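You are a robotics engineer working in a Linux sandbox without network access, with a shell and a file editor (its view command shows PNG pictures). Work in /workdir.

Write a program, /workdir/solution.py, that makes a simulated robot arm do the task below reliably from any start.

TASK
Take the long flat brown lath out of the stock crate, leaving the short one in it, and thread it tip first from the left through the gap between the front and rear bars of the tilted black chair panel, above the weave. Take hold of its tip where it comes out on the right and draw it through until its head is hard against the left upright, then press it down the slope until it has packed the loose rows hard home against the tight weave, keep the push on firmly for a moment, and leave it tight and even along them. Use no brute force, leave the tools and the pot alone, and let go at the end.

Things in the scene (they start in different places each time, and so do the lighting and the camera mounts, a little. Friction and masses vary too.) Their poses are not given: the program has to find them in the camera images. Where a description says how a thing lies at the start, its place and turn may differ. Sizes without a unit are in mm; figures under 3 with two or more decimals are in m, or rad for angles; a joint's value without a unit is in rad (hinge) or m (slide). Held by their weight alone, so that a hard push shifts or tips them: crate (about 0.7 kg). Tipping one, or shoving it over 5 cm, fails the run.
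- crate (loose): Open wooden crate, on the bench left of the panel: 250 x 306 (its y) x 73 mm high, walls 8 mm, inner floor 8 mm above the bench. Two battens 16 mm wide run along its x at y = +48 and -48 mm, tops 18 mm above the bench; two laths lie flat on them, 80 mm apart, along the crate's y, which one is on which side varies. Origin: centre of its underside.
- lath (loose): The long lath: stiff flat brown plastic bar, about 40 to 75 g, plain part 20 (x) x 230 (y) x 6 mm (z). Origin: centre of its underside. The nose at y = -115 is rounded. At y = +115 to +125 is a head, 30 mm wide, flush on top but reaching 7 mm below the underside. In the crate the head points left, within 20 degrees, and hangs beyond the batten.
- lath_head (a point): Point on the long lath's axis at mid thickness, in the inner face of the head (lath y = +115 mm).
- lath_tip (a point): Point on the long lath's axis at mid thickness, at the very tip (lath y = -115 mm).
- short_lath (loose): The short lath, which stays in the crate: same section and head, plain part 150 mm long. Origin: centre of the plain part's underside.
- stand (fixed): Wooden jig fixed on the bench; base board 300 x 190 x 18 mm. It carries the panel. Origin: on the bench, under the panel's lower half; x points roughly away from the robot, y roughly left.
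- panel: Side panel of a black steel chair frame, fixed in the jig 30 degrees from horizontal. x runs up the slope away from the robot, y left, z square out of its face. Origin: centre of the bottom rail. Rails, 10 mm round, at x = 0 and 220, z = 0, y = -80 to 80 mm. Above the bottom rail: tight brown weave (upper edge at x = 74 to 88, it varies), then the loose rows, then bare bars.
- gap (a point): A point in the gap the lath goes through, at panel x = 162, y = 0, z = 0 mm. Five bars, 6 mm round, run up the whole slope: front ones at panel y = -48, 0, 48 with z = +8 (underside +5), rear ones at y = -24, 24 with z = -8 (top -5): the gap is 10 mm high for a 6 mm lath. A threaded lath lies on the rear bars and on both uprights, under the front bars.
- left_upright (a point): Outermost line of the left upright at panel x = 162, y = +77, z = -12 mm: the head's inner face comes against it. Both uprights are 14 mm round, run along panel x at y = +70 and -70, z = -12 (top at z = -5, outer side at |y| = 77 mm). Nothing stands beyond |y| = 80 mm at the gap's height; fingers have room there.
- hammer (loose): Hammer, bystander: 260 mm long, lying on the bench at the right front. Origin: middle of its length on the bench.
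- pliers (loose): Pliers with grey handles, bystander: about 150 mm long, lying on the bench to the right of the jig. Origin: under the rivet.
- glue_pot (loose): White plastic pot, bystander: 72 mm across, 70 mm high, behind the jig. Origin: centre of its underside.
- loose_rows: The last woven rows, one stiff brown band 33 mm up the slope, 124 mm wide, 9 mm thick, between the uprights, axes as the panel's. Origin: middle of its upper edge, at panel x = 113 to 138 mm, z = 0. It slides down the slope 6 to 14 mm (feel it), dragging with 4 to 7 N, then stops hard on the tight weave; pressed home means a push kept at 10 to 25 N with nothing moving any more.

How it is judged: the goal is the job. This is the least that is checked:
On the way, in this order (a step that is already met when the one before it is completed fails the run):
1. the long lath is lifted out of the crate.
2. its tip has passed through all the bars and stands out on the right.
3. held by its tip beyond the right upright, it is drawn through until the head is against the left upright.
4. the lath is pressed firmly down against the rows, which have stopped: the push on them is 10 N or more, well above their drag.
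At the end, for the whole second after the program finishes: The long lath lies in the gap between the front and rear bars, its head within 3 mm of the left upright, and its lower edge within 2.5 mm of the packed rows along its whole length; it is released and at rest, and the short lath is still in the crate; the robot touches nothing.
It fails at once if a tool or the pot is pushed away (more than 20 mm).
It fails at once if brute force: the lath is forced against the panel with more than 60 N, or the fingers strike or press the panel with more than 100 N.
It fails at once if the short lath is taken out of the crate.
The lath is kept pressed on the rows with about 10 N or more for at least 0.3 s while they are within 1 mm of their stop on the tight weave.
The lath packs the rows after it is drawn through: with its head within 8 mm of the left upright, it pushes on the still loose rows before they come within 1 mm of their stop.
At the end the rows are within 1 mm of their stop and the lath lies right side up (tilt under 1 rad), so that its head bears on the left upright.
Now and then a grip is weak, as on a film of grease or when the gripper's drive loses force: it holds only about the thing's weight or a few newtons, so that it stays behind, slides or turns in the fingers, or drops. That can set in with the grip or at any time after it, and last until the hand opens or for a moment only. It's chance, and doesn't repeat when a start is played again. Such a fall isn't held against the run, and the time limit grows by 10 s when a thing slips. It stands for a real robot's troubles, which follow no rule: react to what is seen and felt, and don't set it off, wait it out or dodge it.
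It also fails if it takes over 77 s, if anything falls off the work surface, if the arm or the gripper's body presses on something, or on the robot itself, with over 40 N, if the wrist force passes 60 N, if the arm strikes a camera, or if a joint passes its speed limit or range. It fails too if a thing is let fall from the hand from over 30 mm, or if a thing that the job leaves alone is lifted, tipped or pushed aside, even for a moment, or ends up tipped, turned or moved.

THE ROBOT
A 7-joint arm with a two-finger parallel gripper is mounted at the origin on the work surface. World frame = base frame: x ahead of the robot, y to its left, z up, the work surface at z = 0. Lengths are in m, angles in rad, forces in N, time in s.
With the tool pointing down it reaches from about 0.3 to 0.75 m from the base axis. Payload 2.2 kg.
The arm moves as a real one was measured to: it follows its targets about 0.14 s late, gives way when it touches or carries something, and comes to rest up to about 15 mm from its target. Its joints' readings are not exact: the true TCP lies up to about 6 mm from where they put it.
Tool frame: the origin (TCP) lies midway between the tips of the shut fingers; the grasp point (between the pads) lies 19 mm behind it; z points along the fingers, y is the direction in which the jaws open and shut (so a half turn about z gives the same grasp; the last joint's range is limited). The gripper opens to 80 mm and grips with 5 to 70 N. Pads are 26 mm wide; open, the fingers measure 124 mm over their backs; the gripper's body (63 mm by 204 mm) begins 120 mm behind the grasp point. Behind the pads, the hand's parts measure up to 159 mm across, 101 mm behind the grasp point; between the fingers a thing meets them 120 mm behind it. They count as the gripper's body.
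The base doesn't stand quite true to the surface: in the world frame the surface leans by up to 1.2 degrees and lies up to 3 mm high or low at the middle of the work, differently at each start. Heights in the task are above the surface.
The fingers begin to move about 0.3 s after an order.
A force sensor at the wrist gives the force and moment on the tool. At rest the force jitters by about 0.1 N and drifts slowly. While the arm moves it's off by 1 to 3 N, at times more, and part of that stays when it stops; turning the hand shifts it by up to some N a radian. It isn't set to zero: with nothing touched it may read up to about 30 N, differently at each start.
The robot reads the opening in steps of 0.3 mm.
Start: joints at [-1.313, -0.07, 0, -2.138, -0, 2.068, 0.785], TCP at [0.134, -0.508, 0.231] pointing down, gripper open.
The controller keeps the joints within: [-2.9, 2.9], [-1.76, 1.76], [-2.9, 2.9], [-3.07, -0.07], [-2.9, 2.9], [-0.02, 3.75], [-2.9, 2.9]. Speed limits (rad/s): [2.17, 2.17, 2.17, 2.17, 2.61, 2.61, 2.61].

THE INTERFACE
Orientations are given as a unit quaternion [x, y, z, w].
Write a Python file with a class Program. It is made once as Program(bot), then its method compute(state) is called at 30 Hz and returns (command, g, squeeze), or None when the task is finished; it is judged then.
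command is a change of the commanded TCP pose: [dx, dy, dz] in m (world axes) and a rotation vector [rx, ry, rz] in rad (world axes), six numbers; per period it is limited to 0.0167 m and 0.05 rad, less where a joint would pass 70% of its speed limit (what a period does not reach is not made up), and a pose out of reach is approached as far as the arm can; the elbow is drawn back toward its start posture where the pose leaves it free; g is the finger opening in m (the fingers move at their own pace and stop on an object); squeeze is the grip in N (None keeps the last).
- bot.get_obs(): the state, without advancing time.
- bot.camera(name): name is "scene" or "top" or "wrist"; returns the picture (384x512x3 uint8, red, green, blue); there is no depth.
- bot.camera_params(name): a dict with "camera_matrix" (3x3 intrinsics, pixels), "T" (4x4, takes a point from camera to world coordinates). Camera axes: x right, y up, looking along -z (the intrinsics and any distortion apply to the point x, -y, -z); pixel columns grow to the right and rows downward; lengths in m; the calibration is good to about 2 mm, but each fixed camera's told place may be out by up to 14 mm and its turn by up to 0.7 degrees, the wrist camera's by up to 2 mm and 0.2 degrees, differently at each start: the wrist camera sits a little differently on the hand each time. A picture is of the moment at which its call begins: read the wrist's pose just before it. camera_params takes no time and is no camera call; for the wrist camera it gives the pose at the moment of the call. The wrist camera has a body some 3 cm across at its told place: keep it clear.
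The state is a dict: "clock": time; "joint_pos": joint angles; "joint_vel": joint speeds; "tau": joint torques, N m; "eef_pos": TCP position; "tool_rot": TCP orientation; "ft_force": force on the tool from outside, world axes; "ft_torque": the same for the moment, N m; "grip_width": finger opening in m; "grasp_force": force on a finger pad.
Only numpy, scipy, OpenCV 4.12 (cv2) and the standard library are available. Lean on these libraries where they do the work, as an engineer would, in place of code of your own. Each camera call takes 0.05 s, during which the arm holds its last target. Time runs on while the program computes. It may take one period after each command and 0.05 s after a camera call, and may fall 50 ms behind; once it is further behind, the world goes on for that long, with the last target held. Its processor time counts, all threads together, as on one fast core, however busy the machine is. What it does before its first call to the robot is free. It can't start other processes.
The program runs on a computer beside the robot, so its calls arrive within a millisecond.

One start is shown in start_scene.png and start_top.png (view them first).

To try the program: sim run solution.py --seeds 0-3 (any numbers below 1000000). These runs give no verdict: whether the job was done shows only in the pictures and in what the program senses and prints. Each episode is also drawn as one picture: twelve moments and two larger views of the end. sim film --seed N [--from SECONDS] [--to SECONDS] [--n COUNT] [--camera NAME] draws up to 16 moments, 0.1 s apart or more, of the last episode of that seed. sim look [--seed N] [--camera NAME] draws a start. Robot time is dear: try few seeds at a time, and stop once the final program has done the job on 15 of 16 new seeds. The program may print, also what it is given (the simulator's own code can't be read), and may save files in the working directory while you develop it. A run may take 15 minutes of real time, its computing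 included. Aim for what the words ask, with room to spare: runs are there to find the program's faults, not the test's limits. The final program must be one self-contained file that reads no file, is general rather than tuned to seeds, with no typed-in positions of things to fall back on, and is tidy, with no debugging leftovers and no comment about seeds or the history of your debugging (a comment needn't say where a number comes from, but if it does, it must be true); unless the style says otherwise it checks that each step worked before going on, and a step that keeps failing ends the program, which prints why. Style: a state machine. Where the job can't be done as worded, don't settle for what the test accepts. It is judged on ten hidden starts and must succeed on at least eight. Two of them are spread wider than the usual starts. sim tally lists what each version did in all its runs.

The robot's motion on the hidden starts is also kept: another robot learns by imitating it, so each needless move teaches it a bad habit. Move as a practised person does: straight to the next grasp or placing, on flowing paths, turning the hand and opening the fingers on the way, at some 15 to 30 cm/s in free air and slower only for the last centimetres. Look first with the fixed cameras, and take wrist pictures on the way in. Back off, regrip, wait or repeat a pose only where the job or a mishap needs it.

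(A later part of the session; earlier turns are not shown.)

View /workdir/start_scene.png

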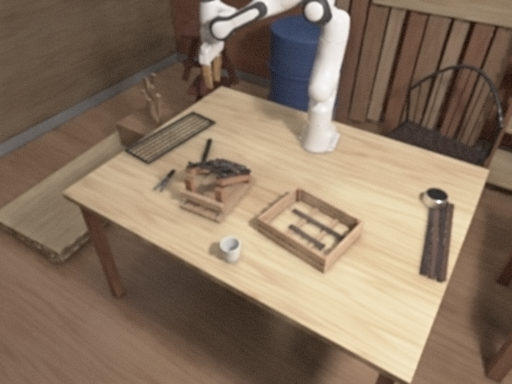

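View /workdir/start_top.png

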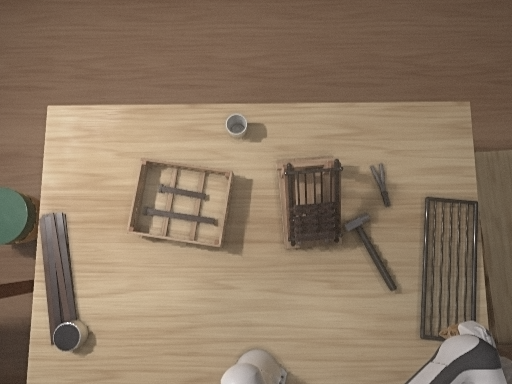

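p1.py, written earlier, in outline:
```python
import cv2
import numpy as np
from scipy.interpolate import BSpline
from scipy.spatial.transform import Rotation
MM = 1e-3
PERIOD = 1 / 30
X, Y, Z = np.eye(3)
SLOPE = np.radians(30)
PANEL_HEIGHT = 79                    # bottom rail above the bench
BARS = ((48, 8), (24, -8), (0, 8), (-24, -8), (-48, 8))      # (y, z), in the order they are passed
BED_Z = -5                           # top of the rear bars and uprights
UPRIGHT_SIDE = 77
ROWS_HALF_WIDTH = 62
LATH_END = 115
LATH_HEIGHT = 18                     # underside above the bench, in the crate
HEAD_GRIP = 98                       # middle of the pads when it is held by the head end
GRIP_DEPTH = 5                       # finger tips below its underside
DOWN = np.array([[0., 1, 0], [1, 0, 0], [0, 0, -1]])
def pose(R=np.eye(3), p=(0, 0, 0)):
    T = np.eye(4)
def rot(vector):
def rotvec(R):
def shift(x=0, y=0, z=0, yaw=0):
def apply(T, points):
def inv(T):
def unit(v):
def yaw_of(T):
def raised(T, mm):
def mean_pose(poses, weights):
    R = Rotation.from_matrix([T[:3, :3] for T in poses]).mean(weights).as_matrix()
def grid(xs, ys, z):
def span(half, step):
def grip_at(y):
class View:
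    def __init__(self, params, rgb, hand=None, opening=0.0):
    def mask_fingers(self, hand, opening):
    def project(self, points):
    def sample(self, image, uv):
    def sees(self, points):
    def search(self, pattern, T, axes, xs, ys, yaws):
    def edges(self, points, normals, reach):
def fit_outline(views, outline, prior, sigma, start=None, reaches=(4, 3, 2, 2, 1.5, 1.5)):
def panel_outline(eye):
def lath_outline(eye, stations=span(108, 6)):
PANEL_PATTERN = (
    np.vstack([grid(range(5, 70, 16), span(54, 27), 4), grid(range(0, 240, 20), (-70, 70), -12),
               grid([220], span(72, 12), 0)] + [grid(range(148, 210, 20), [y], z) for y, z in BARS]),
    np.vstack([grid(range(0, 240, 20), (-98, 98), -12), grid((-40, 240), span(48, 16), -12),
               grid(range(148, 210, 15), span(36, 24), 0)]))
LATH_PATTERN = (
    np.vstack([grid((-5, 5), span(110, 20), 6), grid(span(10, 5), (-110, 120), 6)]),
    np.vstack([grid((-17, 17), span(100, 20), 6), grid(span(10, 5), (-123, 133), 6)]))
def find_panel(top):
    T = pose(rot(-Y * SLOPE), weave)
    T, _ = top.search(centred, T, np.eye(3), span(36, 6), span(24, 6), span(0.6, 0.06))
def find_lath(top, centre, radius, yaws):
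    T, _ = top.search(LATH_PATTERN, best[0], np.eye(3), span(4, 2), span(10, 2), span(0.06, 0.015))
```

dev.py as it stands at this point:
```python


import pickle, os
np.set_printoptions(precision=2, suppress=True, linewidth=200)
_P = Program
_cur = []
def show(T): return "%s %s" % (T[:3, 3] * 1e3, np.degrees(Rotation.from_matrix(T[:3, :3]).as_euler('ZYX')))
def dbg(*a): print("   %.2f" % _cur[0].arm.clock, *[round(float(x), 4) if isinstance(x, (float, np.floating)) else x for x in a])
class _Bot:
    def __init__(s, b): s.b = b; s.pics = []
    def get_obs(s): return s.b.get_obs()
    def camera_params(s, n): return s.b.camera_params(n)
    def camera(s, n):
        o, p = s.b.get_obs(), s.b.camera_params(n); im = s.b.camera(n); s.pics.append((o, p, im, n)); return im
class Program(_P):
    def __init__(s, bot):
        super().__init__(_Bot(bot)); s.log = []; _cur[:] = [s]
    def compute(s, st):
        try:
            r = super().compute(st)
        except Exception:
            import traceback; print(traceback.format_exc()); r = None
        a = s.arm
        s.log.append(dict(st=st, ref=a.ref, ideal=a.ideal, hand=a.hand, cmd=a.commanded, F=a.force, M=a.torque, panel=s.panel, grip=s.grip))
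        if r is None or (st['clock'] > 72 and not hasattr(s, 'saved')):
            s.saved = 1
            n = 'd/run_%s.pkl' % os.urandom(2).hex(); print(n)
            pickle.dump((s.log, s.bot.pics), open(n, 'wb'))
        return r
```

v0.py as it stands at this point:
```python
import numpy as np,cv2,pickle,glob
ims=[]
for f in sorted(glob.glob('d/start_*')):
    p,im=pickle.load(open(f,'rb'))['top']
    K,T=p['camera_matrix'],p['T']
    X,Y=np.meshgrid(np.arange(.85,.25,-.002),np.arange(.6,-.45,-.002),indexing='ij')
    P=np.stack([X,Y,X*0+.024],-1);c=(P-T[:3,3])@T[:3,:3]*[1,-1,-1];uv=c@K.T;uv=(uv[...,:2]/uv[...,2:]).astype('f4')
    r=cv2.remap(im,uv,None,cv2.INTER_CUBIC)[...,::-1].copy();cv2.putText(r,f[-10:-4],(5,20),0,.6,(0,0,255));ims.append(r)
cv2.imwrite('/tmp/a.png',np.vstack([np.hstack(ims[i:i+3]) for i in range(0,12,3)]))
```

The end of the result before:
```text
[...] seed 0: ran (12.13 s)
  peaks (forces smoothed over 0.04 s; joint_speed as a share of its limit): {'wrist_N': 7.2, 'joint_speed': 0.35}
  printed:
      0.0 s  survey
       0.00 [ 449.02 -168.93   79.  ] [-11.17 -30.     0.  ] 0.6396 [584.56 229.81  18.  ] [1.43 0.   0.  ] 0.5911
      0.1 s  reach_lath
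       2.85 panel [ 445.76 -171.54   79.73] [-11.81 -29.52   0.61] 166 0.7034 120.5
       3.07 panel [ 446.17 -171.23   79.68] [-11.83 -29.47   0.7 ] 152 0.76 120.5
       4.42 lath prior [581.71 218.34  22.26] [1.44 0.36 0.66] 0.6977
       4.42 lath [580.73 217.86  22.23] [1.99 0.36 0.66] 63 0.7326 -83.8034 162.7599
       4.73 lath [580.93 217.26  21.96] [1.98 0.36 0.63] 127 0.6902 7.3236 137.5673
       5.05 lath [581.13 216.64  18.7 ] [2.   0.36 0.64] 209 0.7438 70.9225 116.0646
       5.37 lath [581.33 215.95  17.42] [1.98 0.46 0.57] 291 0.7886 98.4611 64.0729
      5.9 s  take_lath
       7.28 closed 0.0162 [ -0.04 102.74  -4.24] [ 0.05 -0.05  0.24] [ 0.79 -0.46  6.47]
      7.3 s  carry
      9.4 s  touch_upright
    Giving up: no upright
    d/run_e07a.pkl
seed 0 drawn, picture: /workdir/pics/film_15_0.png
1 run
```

```bash
cd /workdir; cat > lg.py <<'E'
import sys,pickle
from p1 import *
np.set_printoptions(precision=1,suppress=True,linewidth=220,formatter={'float':'{:6.1f}'.format})
log,pics=pickle.load(open('d/run_%s.pkl'%sys.argv[1],'rb'));t0,t1,k=map(float,sys.argv[2:5])
for l in [l for l in log if t0<=l['st']['clock']<=t1][::int(k)]:
    P=l['panel'];A=P[:3,:3];h=l['hand']
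    s='%5.2f'%l['st']['clock']
    if l['grip'] is not None:
        L=inv(P)@h@inv(l['grip']);s+=' tip %s rot %s'%(apply(L,[0,-.115,0])*1e3,np.degrees(rotvec(L[:3,:3])))
    else: s+=' %s'%(h[:3,3]*1e3)
    print(s,'err',(h[:3,3]-l['ideal'][:3,3])@A*1e3,np.degrees(rotvec(h[:3,:3]@l['ideal'][:3,:3].T))@A,'F',l['F']@A,'M*10',l['M']@A*10,'w %.1f %.0f'%(l['st']['grip_width']*1e3,l['st']['grasp_force']))
I=[cv2.putText(p[2][...,::-1].copy(),'%.2f'%p[0]['clock'],(5,20),0,.6,(0,0,255),2) for p in pics if t0<=p[0]['clock']<=t1][:12]
if I:
  while len(I)%3:I.append(I[0]*0)
  cv2.imwrite('/tmp/a.png',np.vstack([np.hstack(I[i:i+3]) for i in range(0,len(I),3)]))
E
python3 lg.py e07a 0 20 4
```

View /tmp/a.png

View /workdir/pics/film_15_0.png

```text
 0.00 [ 133.8 -507.6  231.3] err [   0.0    0.0    0.0] [   0.0    0.0    0.0] F [   0.0    0.0    0.0] M*10 [   0.0    0.0    0.0] w 80.4 0
 0.18 [ 134.0 -507.5  231.3] err [  -0.9   -0.6    0.4] [  -0.2    0.0   -0.4] F [  -0.2    0.1    0.3] M*10 [  -0.0    0.3   -0.0] w 80.4 0
 0.32 [ 137.8 -506.5  231.3] err [  -2.6   -2.0    1.0] [  -0.5    0.0   -0.9] F [  -0.7   -0.5    0.5] M*10 [  -0.4    1.0   -0.0] w 80.4 0
 0.45 [ 149.5 -503.2  231.3] err [  -2.5   -2.5    0.1] [  -0.5    0.1   -0.8] F [  -0.9   -0.4    0.8] M*10 [  -0.6    1.1    0.1] w 80.1 0
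 0.58 [ 168.5 -497.1  231.2] err [  -1.3   -2.3   -1.7] [  -0.5    0.1   -0.7] F [  -1.5   -0.3    0.2] M*10 [  -0.5    0.8    0.2] w 80.1 0
 0.72 [ 190.4 -489.0  231.2] err [  -0.4   -1.2   -3.6] [  -0.3    0.2   -0.4] F [  -1.0   -0.2    0.3] M*10 [  -0.3    0.3    0.1] w 80.1 0
 0.85 [ 210.5 -479.9  232.1] err [  -1.4   -0.1   -3.5] [  -0.2    0.3   -0.2] F [  -0.6   -0.5    0.3] M*10 [  -0.4    0.2    0.1] w 80.1 0
 0.98 [ 229.3 -471.1  235.1] err [  -2.4    0.0   -0.9] [  -0.3    0.2   -0.1] F [  -1.3   -0.6   -0.1] M*10 [  -0.5    0.6    0.1] w 80.1 0
 1.12 [ 250.0 -462.4  238.9] err [  -1.3    0.2    1.4] [  -0.3    0.0   -0.0] F [  -1.1   -0.1    0.5] M*10 [  -0.9    0.6    0.3] w 80.1 0
 1.25 [ 271.2 -452.2  242.1] err [  -0.3    1.6    3.2] [  -0.3   -0.1    0.1] F [  -0.7   -0.4    0.2] M*10 [  -1.0    0.4    0.3] w 80.1 0
 1.38 [ 291.6 -441.6  244.1] err [  -0.5    2.9    4.2] [  -0.4   -0.1    0.2] F [  -1.1    0.4    0.3] M*10 [  -0.8    0.6    0.2] w 80.1 0
 1.52 [ 312.2 -433.0  244.1] err [  -1.1    1.8    3.2] [  -0.3   -0.1    0.1] F [  -0.9   -0.1    0.5] M*10 [  -1.1    0.8    0.3] w 80.1 0
 1.65 [ 333.8 -425.1  243.0] err [  -1.0   -0.1    0.6] [  -0.1   -0.1   -0.0] F [  -0.8   -0.2    0.7] M*10 [  -1.6    0.6    0.4] w 80.1 0
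 1.78 [ 355.9 -415.2  242.8] err [  -0.2   -0.7   -1.4] [   0.1   -0.1   -0.1] F [  -1.6   -0.6    0.3] M*10 [  -2.0    0.4    0.5] w 80.1 0
 1.92 [ 377.4 -402.8  244.7] err [   0.9    0.3   -1.1] [   0.2   -0.2   -0.2] F [  -0.4   -0.9   -0.0] M*10 [  -2.1    0.1    0.6] w 80.1 0
 2.05 [ 397.5 -389.2  247.3] err [   1.4    1.4    0.4] [   0.2   -0.3   -0.2] F [  -0.3   -0.9    0.2] M*10 [  -2.1    0.1    0.6] w 80.1 0
 2.18 [ 417.1 -375.0  248.6] err [   1.1    1.7    0.9] [   0.3   -0.4   -0.3] F [  -1.3   -1.0    0.7] M*10 [  -2.3    0.1    0.6] w 80.1 0
 2.32 [ 436.6 -360.2  248.4] err [   0.6    1.0   -0.1] [   0.4   -0.3   -0.3] F [  -0.6   -0.8    1.0] M*10 [  -2.4    0.0    0.6] w 80.1 0
 2.45 [ 455.8 -343.7  247.9] err [   0.5   -0.4   -1.5] [   0.3   -0.1   -0.2] F [  -0.9   -1.3    0.1] M*10 [  -2.6   -0.4    0.8] w 80.1 0
 2.58 [ 474.4 -322.6  248.4] err [   1.4   -1.0   -2.2] [   0.3   -0.0   -0.1] F [  -0.6   -1.7    0.1] M*10 [  -2.8   -0.8    0.9] w 80.1 0
 2.72 [ 491.2 -296.4  249.0] err [   2.9   -1.4   -2.8] [   0.5    0.0    0.1] F [  -0.9   -1.2   -0.3] M*10 [  -2.8   -0.7    0.9] w 80.1 0
 2.85 [ 507.3 -266.0  248.9] err [   5.8   -1.5   -4.5] [   0.6    0.2    0.2] F [  -0.0   -1.9   -0.0] M*10 [  -2.7   -1.0    0.8] w 80.1 0
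 3.03 [ 521.1 -224.9  248.7] err [   6.3   -3.4   -4.4] [   0.8    0.4    0.7] F [   0.7   -2.5    0.2] M*10 [  -3.0   -2.0    0.8] w 80.1 0
 3.22 [ 524.1 -177.8  248.8] err [  -0.1   -3.3    1.7] [   0.5    0.8    1.4] F [  -0.4   -2.2    0.4] M*10 [  -2.3   -0.7    0.7] w 80.1 0
 3.35 [ 531.7 -139.7  247.3] err [   0.7   -1.5    3.4] [  -0.3    0.1    1.0] F [  -0.0   -2.8    0.6] M*10 [  -2.6   -1.0    0.7] w 80.1 0
 3.48 [ 538.8  -98.0  240.5] err [  -0.6    4.0    2.1] [  -0.2   -0.1    0.7] F [  -0.3   -0.5    0.3] M*10 [  -1.1   -1.3   -0.1] w 80.1 0
 3.62 [ 541.8  -64.6  233.6] err [  -2.8    0.7    3.1] [  -0.3   -0.0    0.5] F [  -0.8   -1.3   -0.4] M*10 [  -1.5   -0.9    0.1] w 80.1 0
 3.75 [ 546.3  -33.4  228.3] err [  -1.8   -4.0    5.3] [  -0.3   -0.3    0.1] F [  -0.7   -2.1    0.2] M*10 [  -2.7   -0.6    0.7] w 80.1 0
 3.88 [ 552.2    4.9  218.8] err [  -2.3   -1.4    4.3] [   0.1   -0.3   -0.3] F [   0.6   -1.9    0.2] M*10 [  -2.6   -1.3    0.7] w 80.1 0
 4.02 [ 556.0   44.2  205.7] err [  -6.2    1.9    1.6] [   0.3    0.1   -0.3] F [  -0.9   -0.7    0.4] M*10 [  -1.8   -0.6    0.3] w 80.1 0
 4.15 [ 562.1   78.0  196.1] err [  -4.9    0.3    0.6] [   0.0    0.1   -0.1] F [  -0.4   -1.7   -0.3] M*10 [  -2.1   -0.8    0.3] w 80.1 0
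 4.28 [ 569.6  110.7  189.4] err [  -0.5   -1.8    1.2] [   0.0   -0.0   -0.1] F [   0.1   -1.9    0.2] M*10 [  -2.3   -1.4    0.5] w 80.1 0
 4.42 [ 574.6  145.7  180.8] err [   0.8   -2.2    1.4] [   0.1   -0.0   -0.1] F [  -0.5   -1.6    0.4] M*10 [  -2.5   -1.5    0.6] w 80.1 0
 4.60 [ 577.0  192.0  167.1] err [  -1.9    0.5   -0.3] [   0.0    0.2    0.0] F [  -0.3   -1.1   -0.4] M*10 [  -2.2   -1.2    0.4] w 80.1 0
 4.73 [ 578.6  223.5  159.9] err [  -0.9    1.2   -0.6] [   0.1    0.1    0.0] F [   0.0   -1.8   -0.0] M*10 [  -2.2   -1.2    0.4] w 80.1 0
 4.92 [ 579.8  259.7  151.0] err [   2.3   -1.7    1.5] [   0.2    0.1    0.0] F [   0.6   -1.9    0.3] M*10 [  -2.6   -1.8    0.8] w 80.1 0
 5.05 [ 578.7  286.9  138.8] err [   2.0    0.7    3.3] [   0.0    0.0    0.0] F [   0.4   -1.6    0.5] M*10 [  -2.2   -1.6    0.4] w 80.1 0
 5.23 [ 576.9  313.1  111.5] err [  -1.3    7.6    2.8] [   0.1    0.1    0.2] F [  -0.4   -0.7    0.7] M*10 [  -0.8   -0.6   -0.3] w 75.3 0
 5.37 [ 580.9  314.4   83.9] err [   2.9    3.5   -0.1] [   0.0    0.1   -0.0] F [  -0.3   -0.9    0.6] M*10 [  -1.6   -1.0    0.2] w 62.8 0
 5.55 [ 584.3  311.0   46.9] err [   3.6   -1.6   -7.7] [  -0.1    0.3   -0.3] F [   0.3   -1.8    0.1] M*10 [  -2.9   -2.3    0.7] w 47.1 0
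 5.68 [ 580.7  315.2   28.5] err [  -0.3    1.6   -5.7] [   0.1    0.3   -0.1] F [  -0.2   -1.5   -0.3] M*10 [  -2.5   -1.8    0.8] w 46.0 0
 5.82 [ 577.1  318.2   18.8] err [  -2.7    3.9   -1.4] [  -0.0    0.0    0.2] F [  -0.7   -1.1   -0.1] M*10 [  -1.8   -0.8    0.3] w 46.0 0
 5.95 [ 578.6  314.9   15.1] err [   0.3    1.0   -0.4] [  -0.3   -0.4    0.3] F [   0.3   -0.1   -0.1] M*10 [  -0.2   -0.2   -0.0] w 46.0 0
 6.08 [ 581.2  311.2   14.5] err [   3.6   -2.0   -1.3] [  -0.5   -0.6   -0.0] F [   0.4    0.2    1.6] M*10 [   0.6    2.0   -0.6] w 46.0 1
 6.22 [ 581.0  311.5   14.2] err [   3.4   -1.7   -1.1] [  -0.6   -0.5   -0.3] F [   2.2   -1.3    2.9] M*10 [  -3.4   -1.0    2.0] w 46.0 2
 6.35 [ 580.9  311.6   14.2] err [   3.3   -1.7   -1.0] [  -0.4   -0.4   -0.2] F [   3.3   -2.1    4.0] M*10 [  -5.7   -2.4    3.2] w 46.0 2
 6.48 [ 580.8  311.7   14.2] err [   3.3   -1.6   -1.0] [  -0.3   -0.3   -0.1] F [   3.8   -2.5    4.2] M*10 [  -6.8   -3.8    3.7] w 46.0 3
 6.62 [ 580.8  311.9   14.2] err [   3.2   -1.5   -0.9] [  -0.2   -0.3   -0.1] F [   4.3   -2.9    4.2] M*10 [  -8.0   -5.1    4.3] w 46.0 3
 6.75 [ 580.7  312.1   14.2] err [   3.1   -1.3   -0.9] [  -0.2   -0.2   -0.0] F [   4.8   -3.2    4.1] M*10 [  -9.1   -6.5    4.9] w 46.0 3
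 6.88 [ 580.6  312.2   14.2] err [   3.0   -1.2   -0.8] [  -0.2   -0.2   -0.0] F [   5.1   -3.5    4.0] M*10 [ -10.2   -7.6    5.4] w 46.0 3
 7.02 [ 579.6  315.2   14.2] err [   1.5    1.6   -0.0] [   0.1   -0.1   -0.1] F [   4.5   -2.5    4.5] M*10 [  -6.2   -5.4    3.4] w 36.9 3
 7.15 [ 578.1  318.0   14.2] err [  -0.2    4.1    0.9] [   0.2   -0.0   -0.1] F [   4.3   -1.3    5.1] M*10 [  -3.7   -3.8    2.0] w 23.6 3
 7.28 tip [  39.0  294.1  -98.3] rot [   3.4   29.9   13.2] err [  -0.6    4.6    1.2] [   0.2    0.0   -0.1] F [   3.9   -0.2    5.2] M*10 [  -1.1   -2.1    0.5] w 16.2 71
 7.42 tip [  39.0  294.0  -98.5] rot [   3.5   30.0   13.2] err [  -1.3    4.5   -0.2] [   0.3    0.1   -0.1] F [   3.0    0.8    4.1] M*10 [   2.1   -1.2   -1.4] w 16.2 71
 7.55 tip [  39.7  292.8  -97.5] rot [   3.5   30.0   13.2] err [  -5.4    3.2   -7.8] [   0.3    0.1   -0.1] F [   0.6    0.6   -0.2] M*10 [   1.0   -1.0   -0.7] w 15.9 70
 7.68 tip [  45.6  288.5  -86.8] rot [   3.0   30.2   13.2] err [  -9.8   -0.7  -15.3] [  -0.2    0.4    0.1] F [  -1.4   -0.5   -2.2] M*10 [  -0.4   -0.5    0.1] w 15.9 70
 7.82 tip [  64.9  286.9  -57.9] rot [   3.1   29.7   13.0] err [  -3.9    0.9   -8.8] [  -0.1    0.4    0.1] F [  -0.9    0.1   -2.1] M*10 [  -0.3   -0.3    0.1] w 15.9 70
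 7.95 tip [  89.7  283.7  -24.3] rot [   3.4   27.7   12.4] err [   8.1    6.7    6.7] [   0.3   -0.1    0.1] F [   1.2    1.4    1.4] M*10 [   1.2   -0.4   -0.7] w 15.9 70
 8.08 tip [  98.9  267.1   -7.2] rot [   3.4   25.7   11.5] err [   5.4    6.2    9.8] [   0.3    0.4    0.4] F [   0.9    1.1    1.6] M*10 [   0.7    1.0   -0.3] w 15.9 70
 8.22 tip [  99.9  241.9   -9.7] rot [   3.5   22.9   10.0] err [  -2.8    1.9   -1.7] [   0.5    0.9    0.4] F [  -0.4    0.3    0.2] M*10 [  -0.1    2.6    0.1] w 15.9 70
 8.35 tip [ 106.5  213.7   -8.4] rot [   2.6   19.1    8.3] err [  -4.1   -3.5   -9.4] [  -0.1    0.6    0.5] F [  -0.6   -1.3   -1.4] M*10 [  -1.5    3.6    0.8] w 15.9 70
 8.48 tip [ 116.5  192.4    3.5] rot [   2.2   15.1    6.4] err [   0.1   -1.2   -2.9] [  -0.2    0.3    0.3] F [  -0.1   -0.6   -0.4] M*10 [  -1.0    4.9    0.7] w 15.9 70
 8.62 tip [ 125.0  171.5   15.7] rot [   1.9   11.1    4.8] err [   2.8    1.8    6.3] [  -0.0   -0.2    0.2] F [   0.4   -0.3    0.0] M*10 [  -0.1    6.3    0.6] w 15.9 70
 8.75 tip [ 127.0  145.1   18.0] rot [   1.3    7.7    3.3] err [  -0.4   -0.3    5.6] [  -0.1   -0.2    0.1] F [   0.5    0.0    0.3] M*10 [  -0.2    8.1    0.6] w 15.9 70
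 8.88 tip [ 127.4  117.5   12.9] rot [   0.7    4.8    1.9] err [  -4.3   -3.5   -1.5] [  -0.2    0.1    0.0] F [  -0.8   -0.4   -0.9] M*10 [  -0.9    9.8    0.7] w 15.9 70
 9.02 tip [ 131.3   95.0   10.7] rot [   0.3    2.6    0.9] err [  -3.3   -3.8   -4.1] [  -0.2    0.1   -0.1] F [  -0.6   -1.0   -0.8] M*10 [  -1.2   10.7    0.7] w 15.9 70
 9.15 tip [ 136.8   78.9   13.5] rot [   0.1    0.9    0.2] err [   0.3   -1.6    0.3] [  -0.1   -0.1   -0.1] F [   0.2   -0.6   -0.3] M*10 [  -0.7   10.8    0.7] w 15.9 70
 9.28 tip [ 138.4   66.4   14.2] rot [   0.0   -0.0   -0.0] err [   0.9   -1.5    5.3] [  -0.0   -0.3   -0.1] F [   0.3   -0.6    0.1] M*10 [  -0.7   10.9    0.7] w 15.9 70
 9.47 tip [ 134.4   56.6    9.4] rot [  -0.0   -0.1   -0.2] err [  -3.4   -5.4    7.0] [  -0.1   -0.1   -0.2] F [  -0.1   -0.2   -0.0] M*10 [  -0.1    0.1   -0.0] w 15.9 70
 9.60 tip [ 132.3   57.7    4.8] rot [   0.1    0.1   -0.1] err [  -5.7   -3.5    5.3] [   0.1    0.1   -0.1] F [   0.1    0.1    0.4] M*10 [   0.6    0.1    0.1] w 15.9 70
 9.73 tip [ 133.1   59.3   -0.1] rot [   0.1    0.1   -0.1] err [  -5.2   -1.7    2.3] [   0.1    0.1   -0.1] F [  -0.3    0.2    0.0] M*10 [   0.7    0.4    0.1] w 15.9 70
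 9.87 tip [ 136.8   60.5   -3.2] rot [   0.0    0.1   -0.0] err [  -1.6   -0.5    0.5] [   0.0    0.1   -0.0] F [  -0.1    0.5    0.1] M*10 [   0.8   -0.1    0.1] w 15.9 70
10.00 tip [ 138.6   61.3   -4.9] rot [  -0.0   -0.0   -0.0] err [   0.2    0.3    0.2] [  -0.0   -0.0   -0.0] F [  -0.2    0.3    0.2] M*10 [   0.7   -0.3   -0.0] w 15.9 70
10.13 tip [ 138.0   61.6   -6.1] rot [   0.0    0.0    0.0] err [  -0.5    0.6    0.6] [   0.0    0.0    0.0] F [  -0.0    0.5    0.1] M*10 [   0.8   -0.1    0.0] w 15.9 70
10.27 tip [ 137.2   62.0   -7.4] rot [   0.0    0.1    0.0] err [  -1.3    1.0    1.1] [   0.0    0.1    0.0] F [  -0.3    0.4    0.1] M*10 [   0.8    0.1   -0.0] w 15.9 70
10.40 tip [ 137.3   62.1   -9.0] rot [   0.0    0.1    0.0] err [  -1.2    1.1    1.0] [   0.0    0.1    0.0] F [  -0.2    0.5    0.3] M*10 [   0.8    0.2   -0.0] w 15.9 70
10.53 tip [ 138.2   61.4  -11.1] rot [   0.0    0.0    0.0] err [  -0.4    0.4    0.4] [   0.0    0.0    0.0] F [  -0.1    0.6    0.2] M*10 [   0.8    0.0    0.1] w 15.9 70
10.67 tip [ 138.5   60.9  -13.3] rot [  -0.0    0.0   -0.0] err [   0.1   -0.1   -0.2] [  -0.0    0.0   -0.0] F [   0.3    0.4    0.3] M*10 [   0.7   -0.0   -0.0] w 15.9 70
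10.80 tip [ 138.5   60.9  -14.8] rot [  -0.0    0.0    0.0] err [   0.0   -0.1   -0.1] [  -0.0    0.0    0.0] F [  -0.1    0.4    0.7] M*10 [   0.2    0.1    0.0] w 15.9 70
```

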